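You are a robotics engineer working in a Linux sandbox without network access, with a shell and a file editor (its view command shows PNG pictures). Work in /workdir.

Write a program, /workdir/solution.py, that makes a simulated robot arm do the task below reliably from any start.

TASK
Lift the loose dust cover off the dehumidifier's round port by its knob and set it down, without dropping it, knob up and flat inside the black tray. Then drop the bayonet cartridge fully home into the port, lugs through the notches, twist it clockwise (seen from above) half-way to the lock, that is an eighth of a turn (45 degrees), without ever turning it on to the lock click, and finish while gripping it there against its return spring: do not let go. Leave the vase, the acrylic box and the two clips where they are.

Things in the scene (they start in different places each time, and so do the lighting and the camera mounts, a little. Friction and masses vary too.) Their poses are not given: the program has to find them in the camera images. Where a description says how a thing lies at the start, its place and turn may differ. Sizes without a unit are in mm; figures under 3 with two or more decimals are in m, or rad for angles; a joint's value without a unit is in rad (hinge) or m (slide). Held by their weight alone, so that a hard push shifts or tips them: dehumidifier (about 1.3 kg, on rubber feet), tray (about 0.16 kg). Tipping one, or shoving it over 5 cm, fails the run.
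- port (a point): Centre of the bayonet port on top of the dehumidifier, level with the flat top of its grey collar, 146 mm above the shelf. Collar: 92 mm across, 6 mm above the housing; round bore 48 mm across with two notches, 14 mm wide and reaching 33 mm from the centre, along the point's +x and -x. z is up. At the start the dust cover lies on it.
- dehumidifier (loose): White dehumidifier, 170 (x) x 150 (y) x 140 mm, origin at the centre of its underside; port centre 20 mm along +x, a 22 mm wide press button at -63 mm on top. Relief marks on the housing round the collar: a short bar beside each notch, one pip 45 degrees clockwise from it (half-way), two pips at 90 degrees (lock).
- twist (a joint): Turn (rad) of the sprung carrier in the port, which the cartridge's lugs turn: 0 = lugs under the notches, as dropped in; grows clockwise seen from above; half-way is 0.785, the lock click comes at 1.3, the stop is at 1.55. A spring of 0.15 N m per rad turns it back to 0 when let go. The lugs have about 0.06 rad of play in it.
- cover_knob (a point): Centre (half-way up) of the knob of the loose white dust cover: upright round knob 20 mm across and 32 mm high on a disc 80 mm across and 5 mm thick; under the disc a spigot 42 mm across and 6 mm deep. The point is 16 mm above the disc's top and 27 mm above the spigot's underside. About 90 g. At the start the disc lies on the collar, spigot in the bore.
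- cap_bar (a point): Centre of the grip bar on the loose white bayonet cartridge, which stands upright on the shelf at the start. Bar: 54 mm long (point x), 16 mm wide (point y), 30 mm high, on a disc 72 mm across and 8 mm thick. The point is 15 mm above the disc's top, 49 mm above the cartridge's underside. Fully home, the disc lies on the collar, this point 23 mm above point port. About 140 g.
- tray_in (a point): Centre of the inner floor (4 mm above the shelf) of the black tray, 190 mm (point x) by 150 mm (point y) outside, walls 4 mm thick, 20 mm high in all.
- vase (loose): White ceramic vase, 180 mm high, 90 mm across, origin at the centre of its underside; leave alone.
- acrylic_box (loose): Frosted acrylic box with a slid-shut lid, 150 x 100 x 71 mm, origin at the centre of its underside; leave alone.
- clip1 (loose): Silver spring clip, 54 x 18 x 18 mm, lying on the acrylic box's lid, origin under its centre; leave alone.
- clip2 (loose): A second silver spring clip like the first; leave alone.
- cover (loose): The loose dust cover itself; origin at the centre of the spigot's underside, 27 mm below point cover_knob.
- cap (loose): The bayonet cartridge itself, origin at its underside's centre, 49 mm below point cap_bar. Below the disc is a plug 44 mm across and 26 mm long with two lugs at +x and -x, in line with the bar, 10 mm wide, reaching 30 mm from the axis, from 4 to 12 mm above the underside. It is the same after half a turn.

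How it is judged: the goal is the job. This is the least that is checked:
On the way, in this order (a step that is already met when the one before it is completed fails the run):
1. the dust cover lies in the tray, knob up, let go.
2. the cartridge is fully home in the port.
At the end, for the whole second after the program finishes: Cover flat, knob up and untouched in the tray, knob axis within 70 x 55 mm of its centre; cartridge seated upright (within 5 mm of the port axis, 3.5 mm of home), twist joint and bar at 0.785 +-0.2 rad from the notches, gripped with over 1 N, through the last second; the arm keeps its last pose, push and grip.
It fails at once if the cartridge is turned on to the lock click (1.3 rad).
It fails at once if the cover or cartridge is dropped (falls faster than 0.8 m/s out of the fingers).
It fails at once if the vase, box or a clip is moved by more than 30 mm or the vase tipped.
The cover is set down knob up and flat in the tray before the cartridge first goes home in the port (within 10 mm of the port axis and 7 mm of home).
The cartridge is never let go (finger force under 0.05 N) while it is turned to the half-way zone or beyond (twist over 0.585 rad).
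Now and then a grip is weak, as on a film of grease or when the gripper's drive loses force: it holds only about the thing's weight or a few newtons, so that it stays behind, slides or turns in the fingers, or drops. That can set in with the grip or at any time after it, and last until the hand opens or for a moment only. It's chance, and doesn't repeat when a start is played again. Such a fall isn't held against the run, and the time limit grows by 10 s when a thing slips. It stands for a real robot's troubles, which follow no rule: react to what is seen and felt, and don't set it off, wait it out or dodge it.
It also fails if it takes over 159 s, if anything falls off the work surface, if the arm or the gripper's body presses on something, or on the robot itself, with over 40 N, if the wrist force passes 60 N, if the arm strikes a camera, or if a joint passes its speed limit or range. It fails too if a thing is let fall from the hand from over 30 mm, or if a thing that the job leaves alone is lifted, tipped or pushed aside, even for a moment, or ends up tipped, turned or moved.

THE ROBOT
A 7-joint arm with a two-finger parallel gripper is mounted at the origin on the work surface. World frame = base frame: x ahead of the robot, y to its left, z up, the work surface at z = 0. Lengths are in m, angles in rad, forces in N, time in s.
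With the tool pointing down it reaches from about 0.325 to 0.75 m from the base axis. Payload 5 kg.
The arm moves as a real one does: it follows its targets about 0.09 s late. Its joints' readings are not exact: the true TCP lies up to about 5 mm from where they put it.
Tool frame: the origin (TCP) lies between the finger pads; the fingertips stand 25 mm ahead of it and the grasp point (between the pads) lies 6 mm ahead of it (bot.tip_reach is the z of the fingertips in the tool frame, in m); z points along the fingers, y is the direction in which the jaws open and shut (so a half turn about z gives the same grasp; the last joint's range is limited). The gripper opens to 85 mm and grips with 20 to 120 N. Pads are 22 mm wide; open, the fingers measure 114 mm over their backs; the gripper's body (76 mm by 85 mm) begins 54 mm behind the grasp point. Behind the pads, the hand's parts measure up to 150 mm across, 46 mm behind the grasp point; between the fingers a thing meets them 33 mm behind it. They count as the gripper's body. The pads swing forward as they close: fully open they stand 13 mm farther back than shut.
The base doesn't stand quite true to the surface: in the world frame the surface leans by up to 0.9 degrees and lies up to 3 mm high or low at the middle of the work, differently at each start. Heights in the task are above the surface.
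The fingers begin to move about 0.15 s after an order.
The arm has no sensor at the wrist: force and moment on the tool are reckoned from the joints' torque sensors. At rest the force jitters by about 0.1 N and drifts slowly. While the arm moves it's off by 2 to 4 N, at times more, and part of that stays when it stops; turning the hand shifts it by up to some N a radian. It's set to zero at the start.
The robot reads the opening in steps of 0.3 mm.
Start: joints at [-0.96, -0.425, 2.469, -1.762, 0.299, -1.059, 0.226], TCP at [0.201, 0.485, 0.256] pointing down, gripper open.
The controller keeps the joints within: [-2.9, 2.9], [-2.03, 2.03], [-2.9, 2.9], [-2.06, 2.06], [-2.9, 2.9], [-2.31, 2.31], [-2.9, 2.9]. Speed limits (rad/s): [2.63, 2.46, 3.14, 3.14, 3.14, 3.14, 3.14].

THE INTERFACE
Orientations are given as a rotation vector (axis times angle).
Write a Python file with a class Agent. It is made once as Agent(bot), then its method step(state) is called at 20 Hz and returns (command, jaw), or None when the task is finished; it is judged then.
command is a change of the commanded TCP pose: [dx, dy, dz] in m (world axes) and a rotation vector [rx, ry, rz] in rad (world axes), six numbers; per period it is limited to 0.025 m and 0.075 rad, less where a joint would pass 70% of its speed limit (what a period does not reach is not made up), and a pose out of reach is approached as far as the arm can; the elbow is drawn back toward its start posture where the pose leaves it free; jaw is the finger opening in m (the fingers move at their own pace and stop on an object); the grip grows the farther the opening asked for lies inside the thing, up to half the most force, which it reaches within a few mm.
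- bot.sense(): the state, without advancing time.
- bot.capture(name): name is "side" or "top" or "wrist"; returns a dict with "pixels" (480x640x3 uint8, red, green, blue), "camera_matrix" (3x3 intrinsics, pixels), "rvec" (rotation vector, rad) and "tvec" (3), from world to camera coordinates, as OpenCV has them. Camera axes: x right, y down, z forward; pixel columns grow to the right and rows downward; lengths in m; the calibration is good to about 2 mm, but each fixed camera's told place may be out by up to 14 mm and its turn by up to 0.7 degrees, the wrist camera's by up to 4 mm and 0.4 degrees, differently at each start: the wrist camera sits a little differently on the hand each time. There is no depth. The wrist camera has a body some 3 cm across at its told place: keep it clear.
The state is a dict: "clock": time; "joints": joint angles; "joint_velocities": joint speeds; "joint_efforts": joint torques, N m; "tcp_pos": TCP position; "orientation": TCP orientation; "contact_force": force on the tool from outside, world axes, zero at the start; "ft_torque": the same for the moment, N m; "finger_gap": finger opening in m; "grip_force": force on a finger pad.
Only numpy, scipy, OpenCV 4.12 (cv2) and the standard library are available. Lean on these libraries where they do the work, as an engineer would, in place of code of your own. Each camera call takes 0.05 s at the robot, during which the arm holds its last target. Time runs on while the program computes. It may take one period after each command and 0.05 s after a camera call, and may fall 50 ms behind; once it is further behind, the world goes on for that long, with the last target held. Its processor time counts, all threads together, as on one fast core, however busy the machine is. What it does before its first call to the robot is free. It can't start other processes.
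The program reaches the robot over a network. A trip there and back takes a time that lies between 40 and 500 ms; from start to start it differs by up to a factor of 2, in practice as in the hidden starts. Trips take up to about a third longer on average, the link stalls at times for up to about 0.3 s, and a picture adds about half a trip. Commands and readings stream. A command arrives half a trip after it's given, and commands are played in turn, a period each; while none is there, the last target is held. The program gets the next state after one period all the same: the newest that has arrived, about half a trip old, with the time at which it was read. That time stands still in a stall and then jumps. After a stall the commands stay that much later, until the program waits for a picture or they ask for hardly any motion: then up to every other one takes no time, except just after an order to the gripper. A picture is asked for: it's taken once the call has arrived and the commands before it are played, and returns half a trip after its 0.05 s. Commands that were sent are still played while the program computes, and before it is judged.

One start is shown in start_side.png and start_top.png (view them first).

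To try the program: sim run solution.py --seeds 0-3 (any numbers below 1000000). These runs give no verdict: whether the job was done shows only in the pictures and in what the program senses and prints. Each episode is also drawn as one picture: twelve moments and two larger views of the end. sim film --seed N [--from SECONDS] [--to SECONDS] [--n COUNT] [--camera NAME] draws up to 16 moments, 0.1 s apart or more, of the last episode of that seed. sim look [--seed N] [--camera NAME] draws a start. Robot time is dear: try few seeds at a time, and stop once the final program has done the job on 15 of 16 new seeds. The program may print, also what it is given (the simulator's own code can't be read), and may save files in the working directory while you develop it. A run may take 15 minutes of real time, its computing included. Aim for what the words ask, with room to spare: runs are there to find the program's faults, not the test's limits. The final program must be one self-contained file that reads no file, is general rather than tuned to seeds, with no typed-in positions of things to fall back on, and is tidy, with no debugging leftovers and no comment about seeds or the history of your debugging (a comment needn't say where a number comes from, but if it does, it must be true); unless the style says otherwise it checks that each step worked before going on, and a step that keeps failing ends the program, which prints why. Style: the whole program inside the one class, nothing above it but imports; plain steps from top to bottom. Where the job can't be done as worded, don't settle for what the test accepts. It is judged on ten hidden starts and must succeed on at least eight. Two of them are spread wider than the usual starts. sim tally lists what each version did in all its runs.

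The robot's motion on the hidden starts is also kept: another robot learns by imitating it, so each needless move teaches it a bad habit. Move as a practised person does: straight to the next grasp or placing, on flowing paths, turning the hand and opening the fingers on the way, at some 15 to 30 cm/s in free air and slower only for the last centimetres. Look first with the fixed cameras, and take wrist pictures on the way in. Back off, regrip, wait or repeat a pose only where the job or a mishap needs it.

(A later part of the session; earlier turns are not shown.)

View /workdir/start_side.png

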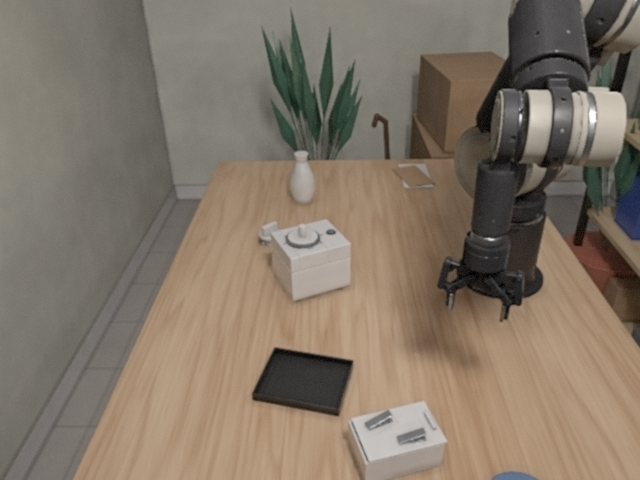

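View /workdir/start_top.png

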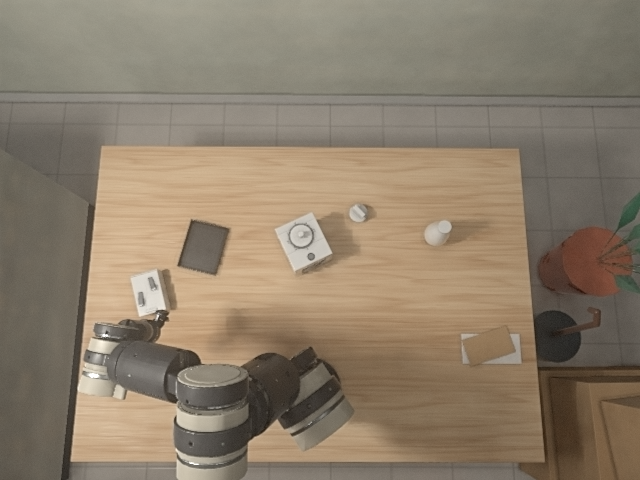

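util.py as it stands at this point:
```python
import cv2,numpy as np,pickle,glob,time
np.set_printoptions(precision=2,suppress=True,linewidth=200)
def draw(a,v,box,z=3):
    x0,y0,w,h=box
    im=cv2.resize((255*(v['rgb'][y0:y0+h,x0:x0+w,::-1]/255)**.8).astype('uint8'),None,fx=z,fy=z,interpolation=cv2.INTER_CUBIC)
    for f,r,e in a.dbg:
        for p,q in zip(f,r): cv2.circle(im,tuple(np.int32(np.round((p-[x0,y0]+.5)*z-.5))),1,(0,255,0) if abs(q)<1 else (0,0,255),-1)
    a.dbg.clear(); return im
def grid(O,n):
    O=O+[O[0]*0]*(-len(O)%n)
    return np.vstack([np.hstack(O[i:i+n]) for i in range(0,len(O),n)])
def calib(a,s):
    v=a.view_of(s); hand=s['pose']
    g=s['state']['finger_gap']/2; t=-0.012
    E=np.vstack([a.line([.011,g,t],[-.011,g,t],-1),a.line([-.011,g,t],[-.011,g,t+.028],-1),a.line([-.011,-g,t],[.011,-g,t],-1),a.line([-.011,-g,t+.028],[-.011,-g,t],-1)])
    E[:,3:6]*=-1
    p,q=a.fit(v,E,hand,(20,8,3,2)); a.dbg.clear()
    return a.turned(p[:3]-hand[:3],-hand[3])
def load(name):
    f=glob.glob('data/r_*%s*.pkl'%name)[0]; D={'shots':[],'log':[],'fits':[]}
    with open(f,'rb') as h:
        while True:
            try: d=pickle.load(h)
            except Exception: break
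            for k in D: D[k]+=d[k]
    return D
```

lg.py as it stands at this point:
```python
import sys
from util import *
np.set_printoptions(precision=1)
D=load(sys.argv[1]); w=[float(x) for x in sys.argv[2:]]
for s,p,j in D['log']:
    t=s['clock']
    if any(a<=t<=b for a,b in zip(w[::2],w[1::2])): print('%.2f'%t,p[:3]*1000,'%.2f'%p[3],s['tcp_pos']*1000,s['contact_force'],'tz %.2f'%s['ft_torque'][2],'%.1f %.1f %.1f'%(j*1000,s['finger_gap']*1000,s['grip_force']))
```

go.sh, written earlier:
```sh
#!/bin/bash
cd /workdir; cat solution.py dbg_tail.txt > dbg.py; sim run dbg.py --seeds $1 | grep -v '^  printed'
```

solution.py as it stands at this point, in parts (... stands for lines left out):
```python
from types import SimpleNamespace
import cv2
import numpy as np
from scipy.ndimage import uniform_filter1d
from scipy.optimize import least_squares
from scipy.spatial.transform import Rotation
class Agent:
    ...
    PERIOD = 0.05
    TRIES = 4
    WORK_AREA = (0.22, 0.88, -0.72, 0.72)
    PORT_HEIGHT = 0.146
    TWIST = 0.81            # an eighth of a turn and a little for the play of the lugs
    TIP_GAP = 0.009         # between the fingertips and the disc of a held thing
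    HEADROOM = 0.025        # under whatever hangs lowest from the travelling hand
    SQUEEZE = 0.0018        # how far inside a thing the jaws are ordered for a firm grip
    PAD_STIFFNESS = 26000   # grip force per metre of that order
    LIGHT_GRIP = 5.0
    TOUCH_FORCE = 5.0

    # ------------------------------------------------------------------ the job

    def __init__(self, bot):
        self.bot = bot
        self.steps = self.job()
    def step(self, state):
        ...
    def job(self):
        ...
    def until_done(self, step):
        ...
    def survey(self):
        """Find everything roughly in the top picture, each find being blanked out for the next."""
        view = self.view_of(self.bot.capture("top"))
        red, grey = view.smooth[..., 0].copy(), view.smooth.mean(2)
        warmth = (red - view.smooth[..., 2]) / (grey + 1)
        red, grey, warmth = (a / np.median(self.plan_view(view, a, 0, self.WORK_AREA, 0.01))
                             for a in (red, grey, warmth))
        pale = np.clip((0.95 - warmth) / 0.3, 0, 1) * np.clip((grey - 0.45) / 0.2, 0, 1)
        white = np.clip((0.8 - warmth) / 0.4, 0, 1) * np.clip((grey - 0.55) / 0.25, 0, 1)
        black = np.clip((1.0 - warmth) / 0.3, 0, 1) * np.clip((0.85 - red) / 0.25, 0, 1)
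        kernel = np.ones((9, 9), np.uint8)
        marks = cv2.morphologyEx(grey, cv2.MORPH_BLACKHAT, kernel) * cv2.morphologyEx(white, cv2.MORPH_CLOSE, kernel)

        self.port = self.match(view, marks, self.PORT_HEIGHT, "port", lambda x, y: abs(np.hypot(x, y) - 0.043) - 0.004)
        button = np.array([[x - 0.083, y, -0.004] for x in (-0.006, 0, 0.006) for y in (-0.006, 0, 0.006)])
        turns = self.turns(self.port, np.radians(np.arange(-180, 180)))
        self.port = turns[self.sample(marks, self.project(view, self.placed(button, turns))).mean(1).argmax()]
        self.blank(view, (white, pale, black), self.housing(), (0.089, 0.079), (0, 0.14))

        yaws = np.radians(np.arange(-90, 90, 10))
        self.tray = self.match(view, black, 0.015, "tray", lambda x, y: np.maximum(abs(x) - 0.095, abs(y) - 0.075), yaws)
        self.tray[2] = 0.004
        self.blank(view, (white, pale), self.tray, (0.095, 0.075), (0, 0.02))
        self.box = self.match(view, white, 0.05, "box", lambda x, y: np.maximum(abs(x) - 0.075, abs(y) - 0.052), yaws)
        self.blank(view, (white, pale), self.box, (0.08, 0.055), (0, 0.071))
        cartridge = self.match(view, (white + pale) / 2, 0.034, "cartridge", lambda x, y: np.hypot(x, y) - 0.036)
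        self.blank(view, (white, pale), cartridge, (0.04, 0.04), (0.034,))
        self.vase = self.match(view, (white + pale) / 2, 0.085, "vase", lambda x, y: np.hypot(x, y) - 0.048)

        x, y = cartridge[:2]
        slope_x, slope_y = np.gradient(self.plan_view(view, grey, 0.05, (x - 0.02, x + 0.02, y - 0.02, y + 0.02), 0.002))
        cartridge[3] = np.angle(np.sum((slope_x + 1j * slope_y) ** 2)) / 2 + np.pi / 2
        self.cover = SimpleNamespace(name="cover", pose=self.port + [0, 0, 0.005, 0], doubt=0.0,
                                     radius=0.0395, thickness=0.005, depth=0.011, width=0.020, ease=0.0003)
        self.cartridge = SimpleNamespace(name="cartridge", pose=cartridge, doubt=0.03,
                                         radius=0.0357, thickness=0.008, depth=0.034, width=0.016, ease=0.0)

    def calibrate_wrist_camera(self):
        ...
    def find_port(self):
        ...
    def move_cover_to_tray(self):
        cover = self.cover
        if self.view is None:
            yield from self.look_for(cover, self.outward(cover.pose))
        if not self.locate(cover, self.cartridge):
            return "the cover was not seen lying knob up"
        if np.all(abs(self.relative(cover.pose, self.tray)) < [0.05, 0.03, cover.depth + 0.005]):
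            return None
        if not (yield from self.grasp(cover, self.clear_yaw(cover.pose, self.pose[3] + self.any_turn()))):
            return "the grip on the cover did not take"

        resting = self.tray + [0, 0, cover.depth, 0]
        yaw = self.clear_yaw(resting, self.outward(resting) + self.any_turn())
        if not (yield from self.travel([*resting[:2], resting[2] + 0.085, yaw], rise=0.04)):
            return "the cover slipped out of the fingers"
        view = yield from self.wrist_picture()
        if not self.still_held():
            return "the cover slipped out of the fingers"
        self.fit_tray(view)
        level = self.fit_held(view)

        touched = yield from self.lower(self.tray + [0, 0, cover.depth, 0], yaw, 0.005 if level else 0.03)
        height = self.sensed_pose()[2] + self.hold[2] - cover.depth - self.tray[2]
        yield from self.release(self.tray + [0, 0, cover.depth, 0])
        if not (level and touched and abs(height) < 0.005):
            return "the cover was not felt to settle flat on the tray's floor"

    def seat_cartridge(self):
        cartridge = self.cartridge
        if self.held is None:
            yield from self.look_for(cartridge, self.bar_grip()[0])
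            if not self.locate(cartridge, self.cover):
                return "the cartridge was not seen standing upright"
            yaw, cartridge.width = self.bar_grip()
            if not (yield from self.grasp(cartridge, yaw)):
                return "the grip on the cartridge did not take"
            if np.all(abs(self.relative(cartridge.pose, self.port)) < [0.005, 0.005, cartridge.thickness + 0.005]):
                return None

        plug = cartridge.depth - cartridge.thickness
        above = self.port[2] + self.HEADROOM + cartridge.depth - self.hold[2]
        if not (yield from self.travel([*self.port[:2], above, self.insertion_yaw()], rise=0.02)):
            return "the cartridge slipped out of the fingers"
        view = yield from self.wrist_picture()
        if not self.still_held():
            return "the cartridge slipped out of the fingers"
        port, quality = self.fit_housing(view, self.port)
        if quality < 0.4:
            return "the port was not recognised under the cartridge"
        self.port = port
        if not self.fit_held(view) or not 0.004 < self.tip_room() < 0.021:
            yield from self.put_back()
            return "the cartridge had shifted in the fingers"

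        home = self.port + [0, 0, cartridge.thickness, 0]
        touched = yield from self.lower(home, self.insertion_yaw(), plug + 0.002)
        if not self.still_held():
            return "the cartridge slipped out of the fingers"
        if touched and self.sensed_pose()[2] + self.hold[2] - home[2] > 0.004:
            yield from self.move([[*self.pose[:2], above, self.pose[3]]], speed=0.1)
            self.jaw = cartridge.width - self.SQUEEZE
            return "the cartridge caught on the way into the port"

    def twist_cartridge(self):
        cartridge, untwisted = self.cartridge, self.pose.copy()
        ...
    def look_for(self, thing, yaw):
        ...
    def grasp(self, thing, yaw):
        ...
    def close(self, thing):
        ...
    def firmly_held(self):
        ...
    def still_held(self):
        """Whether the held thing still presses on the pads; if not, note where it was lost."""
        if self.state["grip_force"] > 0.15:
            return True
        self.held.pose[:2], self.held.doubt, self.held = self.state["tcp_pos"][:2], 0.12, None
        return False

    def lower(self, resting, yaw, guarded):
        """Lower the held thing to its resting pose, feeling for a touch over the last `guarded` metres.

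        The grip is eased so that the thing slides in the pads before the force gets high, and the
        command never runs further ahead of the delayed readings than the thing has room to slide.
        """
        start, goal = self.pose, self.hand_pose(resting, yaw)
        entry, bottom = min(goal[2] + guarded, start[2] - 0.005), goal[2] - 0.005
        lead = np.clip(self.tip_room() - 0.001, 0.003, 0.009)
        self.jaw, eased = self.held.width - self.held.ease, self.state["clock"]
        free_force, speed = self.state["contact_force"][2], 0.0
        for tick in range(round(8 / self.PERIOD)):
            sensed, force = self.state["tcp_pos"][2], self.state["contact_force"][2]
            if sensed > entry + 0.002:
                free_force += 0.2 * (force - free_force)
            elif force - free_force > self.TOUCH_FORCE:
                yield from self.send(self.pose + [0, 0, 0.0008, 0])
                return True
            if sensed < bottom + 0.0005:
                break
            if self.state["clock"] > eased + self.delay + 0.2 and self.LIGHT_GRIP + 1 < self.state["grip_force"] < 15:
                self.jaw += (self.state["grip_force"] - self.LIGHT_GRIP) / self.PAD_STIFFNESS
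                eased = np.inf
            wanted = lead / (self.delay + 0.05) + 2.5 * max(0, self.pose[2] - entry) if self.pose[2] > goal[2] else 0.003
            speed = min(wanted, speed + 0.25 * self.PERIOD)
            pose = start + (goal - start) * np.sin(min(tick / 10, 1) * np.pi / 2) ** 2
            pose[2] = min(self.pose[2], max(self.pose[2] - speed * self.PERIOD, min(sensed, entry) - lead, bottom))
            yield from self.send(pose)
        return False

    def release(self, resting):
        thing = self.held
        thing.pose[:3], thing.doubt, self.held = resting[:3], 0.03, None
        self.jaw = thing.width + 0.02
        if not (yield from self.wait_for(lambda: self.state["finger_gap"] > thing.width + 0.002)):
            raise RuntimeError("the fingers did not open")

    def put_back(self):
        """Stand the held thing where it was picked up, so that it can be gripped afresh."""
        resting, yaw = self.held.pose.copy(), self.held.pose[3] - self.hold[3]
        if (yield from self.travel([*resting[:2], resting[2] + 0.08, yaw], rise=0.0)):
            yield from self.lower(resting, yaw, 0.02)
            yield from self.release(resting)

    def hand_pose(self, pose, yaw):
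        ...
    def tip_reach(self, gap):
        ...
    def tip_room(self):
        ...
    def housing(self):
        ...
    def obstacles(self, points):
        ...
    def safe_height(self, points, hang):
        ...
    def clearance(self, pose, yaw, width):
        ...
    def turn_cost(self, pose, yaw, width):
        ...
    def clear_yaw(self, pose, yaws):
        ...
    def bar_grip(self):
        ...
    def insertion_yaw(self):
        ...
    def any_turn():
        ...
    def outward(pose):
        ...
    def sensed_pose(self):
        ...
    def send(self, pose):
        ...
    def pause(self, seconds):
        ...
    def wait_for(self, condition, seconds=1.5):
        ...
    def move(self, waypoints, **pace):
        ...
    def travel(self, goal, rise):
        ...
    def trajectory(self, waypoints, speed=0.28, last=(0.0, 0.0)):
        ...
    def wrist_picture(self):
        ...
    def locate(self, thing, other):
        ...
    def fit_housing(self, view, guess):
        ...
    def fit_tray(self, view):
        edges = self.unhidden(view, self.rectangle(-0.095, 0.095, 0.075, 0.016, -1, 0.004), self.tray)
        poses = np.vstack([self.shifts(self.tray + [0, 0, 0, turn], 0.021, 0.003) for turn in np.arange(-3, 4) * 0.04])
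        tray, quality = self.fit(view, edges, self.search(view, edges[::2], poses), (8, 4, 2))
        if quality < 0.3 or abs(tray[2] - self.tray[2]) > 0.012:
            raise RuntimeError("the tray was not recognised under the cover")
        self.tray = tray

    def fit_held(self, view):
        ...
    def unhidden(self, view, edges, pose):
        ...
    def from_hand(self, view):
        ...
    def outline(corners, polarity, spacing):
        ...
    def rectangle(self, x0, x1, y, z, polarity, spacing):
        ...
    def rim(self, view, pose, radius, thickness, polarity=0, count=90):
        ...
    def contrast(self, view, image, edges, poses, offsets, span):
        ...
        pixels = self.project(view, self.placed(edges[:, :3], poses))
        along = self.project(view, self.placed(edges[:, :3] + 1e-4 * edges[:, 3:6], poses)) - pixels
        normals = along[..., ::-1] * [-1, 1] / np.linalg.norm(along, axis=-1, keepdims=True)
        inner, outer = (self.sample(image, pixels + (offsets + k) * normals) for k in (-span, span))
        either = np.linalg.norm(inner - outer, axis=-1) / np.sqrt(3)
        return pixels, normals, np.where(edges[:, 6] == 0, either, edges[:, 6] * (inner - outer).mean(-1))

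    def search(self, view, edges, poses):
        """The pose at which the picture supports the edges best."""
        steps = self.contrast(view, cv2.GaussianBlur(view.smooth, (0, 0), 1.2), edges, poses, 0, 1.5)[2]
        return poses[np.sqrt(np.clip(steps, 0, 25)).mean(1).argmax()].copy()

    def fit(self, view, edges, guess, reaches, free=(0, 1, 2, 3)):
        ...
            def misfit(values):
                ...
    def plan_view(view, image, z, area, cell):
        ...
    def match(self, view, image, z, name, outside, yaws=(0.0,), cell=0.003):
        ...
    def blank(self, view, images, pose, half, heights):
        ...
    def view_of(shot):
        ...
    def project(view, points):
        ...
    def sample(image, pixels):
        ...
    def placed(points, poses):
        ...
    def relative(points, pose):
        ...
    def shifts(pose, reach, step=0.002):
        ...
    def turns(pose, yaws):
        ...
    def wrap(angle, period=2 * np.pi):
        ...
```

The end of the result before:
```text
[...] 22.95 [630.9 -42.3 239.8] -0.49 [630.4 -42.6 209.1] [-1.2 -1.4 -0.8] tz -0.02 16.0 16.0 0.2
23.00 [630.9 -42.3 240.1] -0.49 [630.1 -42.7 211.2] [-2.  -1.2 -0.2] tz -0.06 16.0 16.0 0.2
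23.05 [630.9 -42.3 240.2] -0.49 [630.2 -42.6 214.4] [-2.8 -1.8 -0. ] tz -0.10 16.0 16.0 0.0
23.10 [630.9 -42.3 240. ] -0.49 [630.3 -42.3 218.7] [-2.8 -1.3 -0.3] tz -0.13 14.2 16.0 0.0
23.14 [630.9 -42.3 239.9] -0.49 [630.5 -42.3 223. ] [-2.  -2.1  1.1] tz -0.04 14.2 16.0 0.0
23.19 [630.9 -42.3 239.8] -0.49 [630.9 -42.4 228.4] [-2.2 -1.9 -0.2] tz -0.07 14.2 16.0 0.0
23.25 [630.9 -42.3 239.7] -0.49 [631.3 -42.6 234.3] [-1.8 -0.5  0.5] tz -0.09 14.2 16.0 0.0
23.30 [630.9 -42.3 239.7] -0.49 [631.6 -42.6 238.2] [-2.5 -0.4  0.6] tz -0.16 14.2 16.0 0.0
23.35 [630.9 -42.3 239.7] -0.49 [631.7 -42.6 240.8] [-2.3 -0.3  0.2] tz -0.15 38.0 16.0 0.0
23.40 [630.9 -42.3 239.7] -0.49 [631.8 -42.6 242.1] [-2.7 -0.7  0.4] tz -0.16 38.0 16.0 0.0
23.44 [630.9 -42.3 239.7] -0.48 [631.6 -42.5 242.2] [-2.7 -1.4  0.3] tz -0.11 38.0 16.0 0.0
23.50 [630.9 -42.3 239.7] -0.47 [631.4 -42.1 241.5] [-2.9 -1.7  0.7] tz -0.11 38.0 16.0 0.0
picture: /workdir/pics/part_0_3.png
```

```bash
cd /workdir; python3 - <<'E'
s=open('solution.py').read()
def rep(a,b):
    global s
    assert s.count(a)==1,(s.count(a),a); s=s.replace(a,b)
rep("""    PAD_STIFFNESS = 26000   # grip force per metre of that order
    LIGHT_GRIP = 5.0
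""","")
rep("ease=0.0003)","light=0.00035)"); rep("ease=0.0)","light=0.00023)")
i=s.index("    def lower("); k=s.index("    def release(")
s=s[:i]+'''    def lower(self, resting, yaw, first, last):
        """Lower the held thing over its resting pose; True if it touches something.

        A touch is felt for from `first` to `last` above that pose. The grip is eased so that the
        thing slides in the pads before the force gets high, and the command never runs further
        ahead of the delayed readings than the thing has room to slide.
        """
        start, goal = self.pose, self.hand_pose(resting, yaw)
        entry, bottom = min(goal[2] + first, start[2] - 0.005), goal[2] + last
        lead = np.clip(self.tip_room() - 0.001, 0.003, 0.009)
        self.jaw = self.held.width - self.held.light
        free_force, speed = self.state["contact_force"][2], 0.0
        for tick in range(round(10 / self.PERIOD)):
            if not self.still_held() or self.pose[2] <= bottom:
                return False
            sensed, force = self.state["tcp_pos"][2], self.state["contact_force"][2]
            if sensed > entry + 0.002:
                free_force += 0.2 * (force - free_force)
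            elif force - free_force > self.TOUCH_FORCE:
                yield from self.send(self.pose + [0, 0, 0.0008, 0])
                return True
            wanted = lead / (self.delay + 0.05) + 2.5 * max(0, self.pose[2] - entry) if self.pose[2] > goal[2] else 0.003
            speed = min(wanted, speed + 0.25 * self.PERIOD)
            pose = start + (goal - start) * np.sin(min(tick / 10, 1) * np.pi / 2) ** 2
            pose[2] = min(self.pose[2], max(self.pose[2] - speed * self.PERIOD, min(sensed, entry) - lead, bottom))
            yield from self.send(pose)
        raise RuntimeError("the arm did not follow on the way down")

'''+s[k:]
rep("""        touched = yield from self.lower(self.tray + [0, 0, cover.depth, 0], yaw, 0.005 if level else 0.03)
        height = self.sensed_pose()[2] + self.hold[2] - cover.depth - self.tray[2]
        yield from self.release(self.tray + [0, 0, cover.depth, 0])
        if not (level and touched and abs(height) < 0.005):""","""        resting = self.tray + [0, 0, cover.depth, 0]
        touched = yield from self.lower(resting, yaw, 0.006 if level else 0.03, -0.006)
        if self.held is None:
            return "the cover slipped out of the fingers"
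        height = self.height_over(resting)
        yield from self.release(resting)
        if not (level and touched and height < 0.006):""")
rep("""plug + 0.002)
        if not self.still_held():""","""plug + 0.002, 0.0012)
        if self.held is None:""")
rep("""touched and self.sensed_pose()[2] + self.hold[2] - home[2] > 0.004:""","touched and self.height_over(home) > 0.004:")
rep("""            return "the cartridge caught on the way into the port"
""","""            return "the cartridge caught on the way into the port"
        self.jaw = cartridge.width + 0.0008     # lets it drop the last millimetre
        yield from self.pause(0.2)
""")
rep("""            yield from self.lower(resting, yaw, 0.02)
            yield from self.release(resting)
""","""            yield from self.lower(resting, yaw, 0.02, -0.006)
        if self.held:
            yield from self.release(resting)

    def height_over(self, resting):
        return self.state["tcp_pos"][2] + self.hold[2] - resting[2]
""")
rep("""        self.held.pose[:2], self.held.doubt, self.held = self.state["tcp_pos"][:2], 0.12, None
""","""        self.jaw = self.held.width + 0.022
        self.held.pose[:2], self.held.doubt, self.held = self.state["tcp_pos"][:2], 0.12, None
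""")
rep("self.search(view, edges[::2], poses)","self.search(view, edges[::2], poses, 120)")
rep("def search(self, view, edges, poses):","def search(self, view, edges, poses, enough=25):")
rep("supports the edges best.","supports the edges best; no step in colour counts for more than `enough`.")
rep("np.clip(steps, 0, 25)","np.clip(steps, 0, enough)")
open('solution.py','w').write(s)
s=open('dbg_tail.txt').read()
s=s.replace("yaw, guarded)","yaw, *guarded)").replace("yaw,guarded)","yaw,*guarded)")
open('dbg_tail.txt','w').write(s)
E
./go.sh 0-3
```

```text
seed 0: ran (30.18 s, 0.23 s of it while the program computed)
  peaks (forces smoothed over 0.04 s; joint_speed as a share of its limit): {'wrist_N': 52.62, 'joint_speed': 0.38}
    data/r_1799218267212863074
      1.5 calibrate_wrist_camera [-1.6 -0.6  1.6  9.1] d [0.4 0.4 0.6 9.1] q 0.98 err [0. 0. 0. 0.]
      5.3 fit_housing [ 546.2  -14.2  149.7 -577.8] d [ 0.2  1.8  3.7 -1.8] q 0.88 err [0.1 2.  1.  2.8]
      5.3 locate [545.5 -14.7 154.1   0. ] d [-0.7 -0.6 -0.6  0. ] q 0.87 err [0.1 2.  1.  2.8]
      close 7.3 True 27.7 N 19.2 mm room 13 q1 -2.25 q7 0.10
      10.3 fit_tray [ 555.1 -338.9    2.5 -248.2] d [-0.1  2.2 -5.2 20.8] q 0.86 err [ 3.   0.7  5.6 -0.4]
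      10.3 fit_held [  1.    0.3 -32.3   0. ] d [1.  0.3 2.4 0. ] q 0.90 err [ 3.   0.7  5.6 -0.4]
      lower 10.3-12.3 True touch at 4.9 cmd 0.2 dF [-2.8  4.3 14.3] grip 7.9 delay 0.62
      16.9 locate [595.8 233.1  37.8   0. ] d [-0.4 -0.7  0.   0. ] q 0.93 err [ 0.5 -0.1  1.7 -1.1]
      16.9 locate [ 595.8  233.1   37.8 1732.2] d [  0.    0.    0.  -13.1] q 0.59 err [ 0.5 -0.1  1.7 -1.1]
      close 19.1 True 22.3 N 15.7 mm room 92 q1 -2.03 q7 1.72
      21.9 fit_housing [ 545.6  -13.2  148.5 -585.6] d [-0.6  1.  -1.2 -7.8] q 0.89 err [ 0.   0.7 -0.3  1.7]
      21.9 fit_held [  1.5  -0.5 -33.2   0. ] d [-0.5 -0.5 -1.4  0. ] q 0.84 err [ 0.   0.7 -0.3  1.7]
      lower 21.9-25.2 False touch at 7.8 cmd 1.2 dF [-1.3 -1.2 -0.5] grip 10.1 delay 0.62
      close 26.2 True 31.9 N 15.4 mm room 69 q1 -2.29 q7 0.75
      28.6 fit_housing [ 546.3  -13.2  149.3 -582.2] d [ 0.7 -0.1  0.8  3.4] q 0.66 err [ 0.3  0.3  0.5 -0.1]
    Done: the cover is in the tray and the cartridge is held half-way to the lock.
seed 1: ran (28.21 s, 0.15 s of it while the program computed)
  peaks (forces smoothed over 0.04 s; joint_speed as a share of its limit): {'wrist_N': 42.54, 'joint_speed': 0.29}
    data/r_1799218267009613985
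      1.2 calibrate_wrist_camera [-1.   3.3  1.3  5.5] d [1.  0.3 0.3 5.5] q 0.88 err [0. 0. 0. 0.]
      4.8 fit_housing [654.5  67.6 144.9 532.5] d [ -1.5   0.6  -1.1 -26. ] q 0.74 err [-0.1  2.   2.2  2.3]
      4.8 locate [654.7  67.  150.2   0. ] d [ 0.2 -0.6  0.3  0. ] q 1.00 err [-0.1  2.   2.2  2.3]
      close 6.7 True 21.0 N 19.2 mm room 14 q1 -2.36 q7 0.09
      9.3 fit_tray [545.8 322.8   2.8  41.1] d [-0.7  0.1 -0.1  1.1] q 0.59 err [ 0.6  0.3  1.7 -1.2]
      9.3 fit_held [  0.6   0.  -32.6   0. ] d [0.6 0.  1.  0. ] q 0.75 err [ 0.6  0.3  1.7 -1.2]
      lower 9.3-11.3 True touch at 1.8 cmd -0.5 dF [-1.8 -0.2 17.7] grip 8.3 delay 0.52
      15.6 locate [ 556.8 -263.8   31.7    0. ] d [ 0.3 -0.4 -1.2  0. ] q 0.90 err [0.8 2.  1.1 3. ]
      15.6 locate [ 556.8 -263.8   31.7 3010.6] d [0.  0.  0.  8.6] q 0.71 err [0.8 2.  1.1 3. ]
      close 17.7 True 35.7 N 15.4 mm room 112 q1 -2.87 q7 -0.27
      20.6 fit_housing [654.6  67.2 144.1 540.1] d [ 0.1 -0.5 -0.7  7.6] q 0.76 err [ 0.1 -0.5  1.  -0.7]
      20.6 fit_held [  0.4  -0.3 -32.3   0. ] d [-0.6 -0.3 -1.5  0. ] q 0.89 err [ 0.1 -0.5  1.  -0.7]
      lower 20.6-23.8 False touch at 6.5 cmd 1.2 dF [0.2 1.  1.4] grip 10.2 delay 0.52
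      close 24.6 True 26.3 N 15.4 mm room 113 q1 -2.38 q7 -0.27
      26.7 fit_housing [655.7  67.8 146.9 540.7] d [1.1 0.7 2.8 0.6] q 0.70 err [-0.1  0.2  0.4 -0.6]
    Done: the cover is in the tray and the cartridge is held half-way to the lock.
seed 2: ran (29.03 s, 0.13 s of it while the program computed)
  peaks (forces smoothed over 0.04 s; joint_speed as a share of its limit): {'wrist_N': 42.46, 'joint_speed': 0.33}
    data/r_1799218267010453706
      1.1 calibrate_wrist_camera [-2.6 -0.1  0.4 -3.2] d [ 0.4 -0.1  0.4 -3.2] q 0.99 err [0. 0. 0. 0.]
      4.9 fit_housing [ 630.7  -43.4  147.5 -491.3] d [ 0.7  1.6  1.5 -2.6] q 0.91 err [0.5 1.8 2.3 2. ]
      4.9 locate [629.4 -43.9 150.3   0. ] d [-1.3 -0.5 -2.2  0. ] q 0.88 err [0.5 1.8 2.3 2. ]
      close 6.7 True 27.7 N 19.2 mm room 12 q1 -2.48 q7 0.11
      9.2 fit_tray [ 534.  -311.    -0.7 -178.3] d [-0.7  2.4 -6.2 36.2] q 0.83 err [1.7 0.5 2.8 0.2]
      9.2 fit_held [  0.7   0.3 -31.7   0. ] d [0.7 0.3 3.  0. ] q 0.80 err [1.7 0.5 2.8 0.2]
      lower 9.2-11.1 True touch at 3.3 cmd 0.1 dF [-1.2  2.6 18.7] grip 8.8 delay 0.46
      15.8 locate [499.  360.7  34.3   0. ] d [-0.7 -0.9 -1.2  0. ] q 0.92 err [0.  0.3 1.2 0.1]
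      15.8 locate [499.  360.7  34.3 956. ] d [ 0.   0.   0.  48.4] q 0.67 err [0.  0.3 1.2 0.1]
      close 17.7 True 23.6 N 15.7 mm room 40 q1 -1.83 q7 -0.22
      21.0 fit_housing [ 631.   -42.5  145.3 -492. ] d [ 0.3  0.9 -2.2 -0.7] q 0.80 err [-0.1  2.4  1.2  2.8]
      21.0 fit_held [  0.3  -0.2 -30.7   0. ] d [-0.7 -0.2 -0.9  0. ] q 0.91 err [-0.1  2.4  1.2  2.8]
      lower 21.0-24.7 False touch at 5.1 cmd 1.2 dF [ 0.7 -1.3  1.5] grip 10.7 delay 0.46
      close 25.6 True 33.8 N 15.4 mm room 22 q1 -2.49 q7 0.56
      27.6 fit_housing [ 631.3  -42.   145.  -494.6] d [ 0.2  0.6 -0.3 -2.6] q 0.75 err [-0.1 -0.1  0.3 -0.9]
    Done: the cover is in the tray and the cartridge is held half-way to the lock.
seed 3: ran (27.85 s, 0.15 s of it while the program computed)
  peaks (forces smoothed over 0.04 s; joint_speed as a share of its limit): {'wrist_N': 48.63, 'joint_speed': 0.51}
    data/r_1799218267073816021
      1.3 calibrate_wrist_camera [0.8 0.4 2.2 3.5] d [-0.2  0.4 -0.8  3.5] q 0.98 err [0. 0. 0. 0.]
      4.6 fit_housing [458.6  59.6 143.5 102.2] d [-1.4  0.6 -2.5 15. ] q 0.91 err [-0.3  2.   0.3  3.6]
      4.6 locate [458.3  59.4 149.1   0. ] d [-0.3 -0.1  0.6  0. ] q 1.00 err [-0.3  2.   0.3  3.6]
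      close 6.5 True 26.0 N 19.2 mm room 15 q1 -1.80 q7 -0.16
      9.2 fit_tray [ 528.4 -197.9    1.5    3.4] d [ 0.9  0.5 -0.   3.4] q 0.91 err [2.  2.6 2.  3.4]
      9.2 fit_held [  0.5   0.5 -32.9   0. ] d [1.5 0.5 2.7 0. ] q 0.87 err [2.  2.6 2.  3.4]
      lower 9.2-11.2 True touch at 2.1 cmd -0.6 dF [-0.2  0.7 18.3] grip 8.1 delay 0.54
      15.5 locate [583.  349.6  32.5   0. ] d [-0.6 -1.   1.   0. ] q 0.94 err [ 0.2  0.5  2.1 -0.2]
      15.5 locate [583.  349.6  32.5 478.6] d [ 0.   0.   0.  24.8] q 0.66 err [ 0.2  0.5  2.1 -0.2]
      close 17.5 True 22.7 N 15.7 mm room 50 q1 -2.00 q7 0.21
      20.3 fit_housing [458.1  59.2 142.5  99. ] d [-0.5 -0.3 -1.  -3.2] q 0.86 err [-0.2  0.2 -0.4  1.1]
      20.3 fit_held [ -0.4  -0.2 -33.1   0. ] d [-0.4 -0.2 -0.3  0. ] q 0.88 err [-0.2  0.2 -0.4  1.1]
      lower 20.3-23.3 False touch at 7.1 cmd 1.2 dF [ 3.1  0.3 -0.1] grip 10.2 delay 0.54
      close 24.2 True 31.3 N 15.4 mm room 52 q1 -1.84 q7 0.10
      26.3 fit_housing [459.5  59.9 144.9  91.2] d [ 1.4  0.7  2.4 -7.8] q 0.81 err [ 0.9 -0.5  0.7  0.1]
    Done: the cover is in the tray and the cartridge is held half-way to the lock.
seed 0 drawn, picture: /workdir/pics/film_25_0.png
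seed 1 drawn, picture: /workdir/pics/film_25_1.png
seed 2 drawn, picture: /workdir/pics/film_25_2.png
seed 3 drawn, picture: /workdir/pics/film_25_3.png
4 run
```

```bash
cd /workdir; cat > pk.py <<'E'
import sys
from util import *
np.set_printoptions(precision=1)
fs=sorted(glob.glob('data/r_*'))[-int(sys.argv[1]):]
for f in fs:
    D=load(f[7:-4]); L=[(s['clock'],np.linalg.norm(s['contact_force']),s) for s,p,j in D['log']]
    out=[];last=-9
    for t,F,s in L:
        if F>16:
            if t-last>.5: out.append([t,F,s['grip_force']])
            elif F>out[-1][1]: out[-1]=[t,F,s['grip_force']]
            last=t
    print(f[-11:-4],' | '.join('t%.1f F%.0f g%.0f'%tuple(o) for o in out),' end',L[-1][2]['contact_force'])
E
python3 pk.py 4; python3 lg.py 2863074 25.3 29; python3 lg.py 3816021 23.3 26.5
```

View /workdir/pics/film_25_0.png

```text
9613985 t11.5 F20 g9 | t17.7 F50 g36  end [-2.   2.1  4.8]
0453706 t6.7 F28 g28 | t11.4 F20 g10 | t17.8 F45 g42  end [-3.8  0.7  5.2]
3816021 t6.8 F29 g32 | t11.6 F17 g9 | t17.6 F37 g41 | t25.7 F27 g48  end [-5.2 -1.1 26.9]
2863074 t7.3 F29 g28 | t12.8 F18 g9 | t19.1 F18 g22 | t27.4 F55 g52  end [ 0.7 -7.1 -3.2]
25.33 [544.6 -11.9 190.9] -0.59 [544.7 -11.8 195.8] [ 2.3 -6.2 -2.7] tz -0.29 16.8 15.7 10.1
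25.38 [544.6 -11.9 190.9] -0.59 [544.6 -11.7 195.4] [ 2.9 -6.6 -2.5] tz -0.33 16.1 15.7 10.2
25.43 [544.6 -11.9 190.9] -0.59 [544.6 -11.7 194.7] [ 3.2 -6.3 -2.1] tz -0.33 15.4 15.7 10.2
25.48 [544.6 -11.9 190.9] -0.59 [544.6 -11.7 194.2] [ 3.  -6.7 -1.9] tz -0.34 14.7 15.7 10.2
25.53 [544.6 -11.9 190.9] -0.59 [544.7 -11.6 193.6] [ 2.5 -6.9 -1.5] tz -0.31 14.2 15.7 10.2
25.58 [544.6 -11.9 190.9] -0.59 [544.6 -11.6 193.1] [ 3.  -7.2 -1.7] tz -0.34 14.2 15.7 10.2
25.63 [544.6 -11.9 190.9] -0.59 [544.6 -11.5 192.5] [ 2.5 -7.5 -1.4] tz -0.33 14.2 15.7 10.2
25.68 [544.6 -11.9 190.9] -0.59 [544.6 -11.5 191.9] [ 2.4 -7.8 -1. ] tz -0.34 14.2 15.7 10.2
25.73 [544.6 -11.9 190.9] -0.59 [544.6 -11.4 191.5] [ 2.1 -7.8 -0.4] tz -0.34 14.2 15.7 10.2
25.78 [544.6 -11.9 190.9] -0.59 [544.5 -11.4 191. ] [ 2.5 -7.1 -0.3] tz -0.34 14.2 15.7 10.1
25.83 [544.6 -11.9 190.9] -0.59 [544.5 -11.5 190.8] [ 2.9 -6.5 -0.6] tz -0.32 14.2 15.7 10.1
25.88 [544.6 -11.9 190.9] -0.59 [544.6 -11.7 190.8] [ 3.  -6.7  0.9] tz -0.32 14.2 16.6 0.0
25.93 [544.6 -11.9 190.9] -0.59 [544.6 -11.9 190.9] [ 2.9 -6.7  1.2] tz -0.33 14.2 16.6 0.0
25.98 [544.6 -11.9 190.9] -0.59 [544.7 -12.1 191. ] [ 3.  -6.8  1.5] tz -0.34 14.2 17.0 0.0
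26.03 [544.6 -11.9 190.9] -0.59 [544.7 -12.3 191.1] [ 3.1 -6.5  1.7] tz -0.33 14.2 17.0 0.0
26.08 [544.6 -11.9 190.9] -0.59 [544.7 -12.3 191.1] [ 3.1 -6.3  0.8] tz -0.33 14.2 16.0 1.3
26.13 [544.6 -11.9 190.9] -0.59 [544.7 -12.4 191.2] [ 3.1 -5.5  5. ] tz -0.32 14.2 15.7 15.2
26.18 [544.6 -11.9 190.9] -0.59 [544.7 -12.4 191.2] [ 2.4 -5.4  5.7] tz -0.31 14.2 15.4 31.9
26.23 [544.6 -11.9 190.9] -0.59 [544.8 -12.4 191.3] [ 1.7 -6.3  6. ] tz -0.30 14.2 15.1 44.0
26.28 [544.6 -11.9 190.9] -0.60 [544.8 -12.4 191.3] [ 1.5 -7.2  5.9] tz -0.31 14.2 15.1 44.1
26.33 [544.6 -11.9 190.9] -0.61 [544.8 -12.4 191.3] [ 1.  -7.9  8.1] tz -0.31 14.2 15.1 44.4
26.38 [544.7 -11.9 190.9] -0.63 [544.8 -12.3 191.2] [ 0.4 -8.2 10. ] tz -0.32 14.2 15.1 44.7
26.43 [544.7 -11.8 190.9] -0.66 [544.8 -12.3 191.2] [ 0.2 -8.2 11.4] tz -0.31 14.2 15.1 44.9
26.48 [544.8 -11.8 190.9] -0.70 [544.8 -12.3 191.2] [-0.  -8.1 11.9] tz -0.34 14.2 15.1 45.0
26.53 [544.8 -11.8 190.9] -0.74 [544.9 -12.3 191.2] [ 0.1 -8.1 11.4] tz -0.32 14.2 15.1 44.9
26.58 [544.9 -11.7 190.9] -0.78 [544.9 -12.3 191.2] [-0.2 -8.2 10.8] tz -0.31 14.2 15.1 44.9
26.63 [544.9 -11.7 190.9] -0.83 [544.9 -12.3 191.2] [ 0.1 -8.2 10.2] tz -0.32 14.2 15.1 44.8
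26.68 [545.  -11.7 190.9] -0.87 [544.9 -12.3 191.2] [-0.1 -8.2 10.3] tz -0.31 14.2 15.1 44.8
26.73 [545.1 -11.7 190.9] -0.92 [544.9 -12.3 191.2] [-0.3 -8.3 10.7] tz -0.30 14.2 15.1 44.8
26.78 [545.1 -11.6 190.9] -0.96 [544.9 -12.3 191.2] [-0.4 -8.5 10.9] tz -0.30 14.2 15.1 44.8
26.83 [545.2 -11.6 190.9] -1.01 [544.9 -12.3 191.2] [ 0.5 -8.5  9.7] tz -0.33 14.2 15.1 44.7
26.88 [545.3 -11.6 190.9] -1.05 [544.9 -12.3 191.2] [ 0.7 -8.1  8.3] tz -0.31 14.2 15.1 44.6
26.92 [545.4 -11.6 190.9] -1.10 [544.9 -12.2 191.2] [ 1.2 -7.5  6.6] tz -0.30 14.2 15.1 44.4
26.92 [545.4 -11.6 190.9] -1.14 [544.9 -12.2 191.2] [ 1.2 -7.5  6.6] tz -0.30 14.2 15.1 44.4
26.92 [545.5 -11.6 190.9] -1.19 [544.9 -12.2 191.2] [ 1.2 -7.5  6.6] tz -0.30 14.2 15.1 44.4
26.92 [545.6 -11.6 190.9] -1.23 [544.9 -12.2 191.2] [ 1.2 -7.5  6.6] tz -0.30 14.2 15.1 44.4
27.13 [545.6 -11.6 190.9] -1.28 [544.6 -12.4 191.4] [ 2.1 -7.7 -1. ] tz -0.34 14.2 15.1 43.7
27.18 [545.7 -11.6 190.9] -1.31 [544.7 -12.4 191.3] [ 1.9 -6.5  1.9] tz -0.29 14.2 15.1 44.0
27.23 [545.7 -11.6 190.9] -1.34 [544.8 -12.4 191.3] [ 0.9 -6.1  5.1] tz -0.25 14.2 15.1 44.6
27.28 [545.8 -11.6 190.9] -1.37 [545.  -12.6 191.2] [-0.7 -3.6 21.3] tz -0.19 14.2 15.1 47.1
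27.33 [545.8 -11.6 190.9] -1.38 [545.2 -12.6 191. ] [-6.3 -4.4 50.2] tz 0.01 14.2 15.1 51.4
27.38 [545.8 -11.6 190.9] -1.39 [545.3 -12.4 191. ] [ -5.4 -11.6  53.4] tz -0.02 14.2 15.1 51.8
27.43 [545.8 -11.6 190.9] -1.39 [545.4 -12.3 191.1] [ -2.1 -11.6  28.9] tz -0.17 14.2 15.1 48.1
27.48 [545.8 -11.6 190.9] -1.40 [545.3 -11.8 191.2] [  0.2 -11.1  12.1] tz -0.28 14.2 15.1 45.6
27.53 [545.8 -11.6 190.9] -1.40 [545.1 -11.4 191.5] [ 1.  -8.5 -1.9] tz -0.31 14.2 15.1 43.6
27.58 [545.8 -11.6 190.9] -1.40 [544.9 -12.  191.7] [ 0.  -8.1 -2.1] tz -0.31 14.2 15.1 43.6
27.63 [545.8 -11.6 190.9] -1.40 [545.  -12.5 191.9] [ 0.7 -7.1 -3.2] tz -0.30 14.2 15.1 43.7
23.31 [458.5  59.5 184.8] 0.10 [458.5  59.7 190.7] [ 2.  -1.  -3.2] tz -0.04 16.8 15.7 10.2
23.36 [458.5  59.5 184.8] 0.10 [458.5  59.7 190.1] [ 1.9 -1.6 -2.8] tz -0.05 16.8 15.7 10.2
23.41 [458.5  59.5 184.8] 0.10 [458.5  59.7 189.5] [ 1.4 -1.8 -3.7] tz -0.06 16.8 15.7 10.2
23.46 [458.5  59.5 184.8] 0.10 [458.5  59.7 188.8] [ 1.6 -1.5 -3.6] tz -0.06 16.8 15.7 10.2
23.51 [458.5  59.5 184.8] 0.10 [458.5  59.7 188.2] [ 1.1 -1.4 -3.9] tz -0.05 16.1 15.7 10.2
23.56 [458.5  59.5 184.8] 0.10 [458.5  59.7 187.6] [ 0.9 -1.5 -3.9] tz -0.04 15.4 15.7 10.2
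23.61 [458.5  59.5 184.8] 0.10 [458.5  59.7 187. ] [ 1.3 -1.7 -4.2] tz -0.07 14.7 15.7 10.2
23.66 [458.5  59.5 184.8] 0.10 [458.5  59.7 186.4] [ 1.5 -1.3 -3.9] tz -0.05 14.2 15.7 10.2
23.71 [458.5  59.5 184.8] 0.10 [458.5  59.7 185.7] [ 0.8 -0.9 -3.4] tz -0.03 14.2 15.7 10.2
23.76 [458.5  59.5 184.8] 0.10 [458.5  59.6 185.2] [ 0.5 -0.9 -3.4] tz -0.04 14.2 15.7 10.2
23.81 [458.5  59.5 184.8] 0.10 [458.5  59.4 184.8] [ 0.  -1.1 -3.4] tz -0.04 14.2 15.7 10.2
23.86 [458.5  59.5 184.8] 0.10 [458.4  59.2 184.7] [-0.1 -1.  -3. ] tz -0.04 14.2 15.7 10.2
23.91 [458.5  59.5 184.8] 0.10 [458.4  59.3 184.7] [-0.2 -1.  -1.1] tz -0.05 14.2 16.6 0.0
23.96 [458.5  59.5 184.8] 0.10 [458.4  59.4 184.8] [-0.1 -0.9 -0.9] tz -0.05 14.2 16.6 0.0
24.01 [458.5  59.5 184.8] 0.10 [458.5  59.5 184.9] [-0.2 -1.5 -1.2] tz -0.04 14.2 17.0 0.2
24.06 [458.5  59.5 184.8] 0.10 [458.5  59.6 185. ] [ 0.1 -1.6 -1.3] tz -0.05 14.2 17.0 0.2
24.11 [458.5  59.5 184.8] 0.10 [458.5  59.6 185.1] [ 0.3 -1.8 -1.2] tz -0.04 14.2 16.3 0.4
24.16 [458.5  59.5 184.8] 0.10 [458.5  59.7 185.1] [-0.4 -1.2  3.5] tz -0.04 14.2 15.7 14.0
24.21 [458.5  59.5 184.8] 0.10 [458.6  59.6 185.1] [-1.1 -0.9  6.8] tz -0.04 14.2 15.4 31.3
24.26 [458.5  59.5 184.8] 0.09 [458.6  59.6 185.2] [-1.8 -0.2 11.2] tz -0.03 14.2 15.1 43.9
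24.31 [458.5  59.5 184.8] 0.09 [458.6  59.6 185.2] [-2.   0.2 10.4] tz -0.03 14.2 15.1 44.3
24.36 [458.5  59.5 184.8] 0.07 [458.6  59.6 185.2] [-2.   0.2 10.4] tz -0.02 14.2 15.1 44.3
24.41 [458.5  59.5 184.8] 0.05 [458.6  59.6 185.2] [-2.   0.2 10.5] tz -0.03 14.2 15.1 44.3
24.46 [458.5  59.5 184.8] 0.02 [458.6  59.6 185.2] [-2.   0.3 10.4] tz -0.01 14.2 15.1 44.3
24.51 [458.5  59.5 184.8] -0.02 [458.6  59.6 185.2] [-2.   0.2 10.5] tz -0.03 14.2 15.1 44.3
24.56 [458.6  59.4 184.8] -0.06 [458.6  59.6 185.2] [-2.   0.2 10.4] tz -0.01 14.2 15.1 44.4
24.61 [458.6  59.4 184.8] -0.10 [458.6  59.6 185.2] [-2.   0.2 10.4] tz -0.03 14.2 15.1 44.4
24.66 [458.6  59.4 184.8] -0.15 [458.6  59.6 185.2] [-2.   0.3 10.5] tz -0.02 14.2 15.1 44.4
24.71 [458.6  59.4 184.8] -0.19 [458.6  59.6 185.2] [-1.9 -0.  10.5] tz -0.00 14.2 15.1 44.3
24.76 [458.6  59.4 184.8] -0.24 [458.6  59.6 185.2] [-1.8 -0.7  8.4] tz 0.01 14.2 15.1 44.1
24.81 [458.6  59.3 184.8] -0.28 [458.6  59.6 185.2] [-1.4 -0.8  2.8] tz 0.02 14.2 15.1 43.8
24.86 [458.6  59.3 184.8] -0.33 [458.6  59.6 185.2] [-1.1 -0.4 -0.3] tz 0.00 14.2 15.1 43.6
24.91 [458.6  59.3 184.8] -0.37 [458.5  59.4 185.2] [-1.  -1.4 -0.4] tz -0.01 14.2 15.1 43.6
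24.96 [458.6  59.3 184.8] -0.42 [458.4  59.3 185.3] [-0.1 -1.7 -3. ] tz -0.04 14.2 15.1 43.3
25.01 [458.6  59.2 184.8] -0.46 [458.4  59.4 185.4] [-0.  -1.2 -3.1] tz -0.02 14.2 15.1 43.4
25.06 [458.6  59.2 184.8] -0.51 [458.5  59.4 185.4] [-0.2 -0.5 -2.2] tz 0.04 14.2 15.1 43.4
25.11 [458.6  59.2 184.8] -0.55 [458.5  59.3 185.4] [-1.3 -1.3 -0.7] tz 0.04 14.2 15.1 43.7
25.16 [458.6  59.2 184.8] -0.59 [458.5  59.2 185.3] [-2.5 -2.7  6. ] tz 0.06 14.2 15.1 44.7
25.21 [458.6  59.2 184.8] -0.63 [458.5  59.1 185.2] [-2.8 -2.1 13.1] tz 0.14 14.2 15.1 45.8
25.26 [458.6  59.2 184.8] -0.66 [458.6  59.  185.2] [-3.6 -2.4 18.6] tz 0.18 14.2 15.1 46.8
25.31 [458.6  59.1 184.8] -0.68 [458.7  58.9 185.2] [-3.8 -3.5 23.5] tz 0.18 14.2 15.1 47.4
25.36 [458.6  59.1 184.8] -0.70 [458.7  58.8 185.2] [-3.7 -3.9 25.4] tz 0.17 14.2 15.1 47.7
25.41 [458.6  59.1 184.8] -0.71 [458.7  58.8 185.2] [-5.  -2.8 26.1] tz 0.21 14.2 15.1 47.8
25.46 [458.6  59.1 184.8] -0.71 [458.8  58.8 185.3] [-4.1 -2.5 25.4] tz 0.23 14.2 15.1 47.8
25.51 [458.6  59.1 184.8] -0.71 [458.8  58.8 185.3] [-4.9 -2.6 24.2] tz 0.20 14.2 15.1 47.7
25.56 [458.6  59.1 184.8] -0.71 [458.8  58.8 185.3] [-4.2 -2.  24. ] tz 0.22 14.2 15.1 47.7
25.61 [458.6  59.1 184.8] -0.71 [458.8  58.8 185.3] [-4.4 -2.4 24.3] tz 0.22 14.2 15.1 47.8
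25.66 [458.6  59.1 184.8] -0.71 [458.8  58.8 185.3] [-5.2 -1.1 26.9] tz 0.23 14.2 15.1 48.1
```

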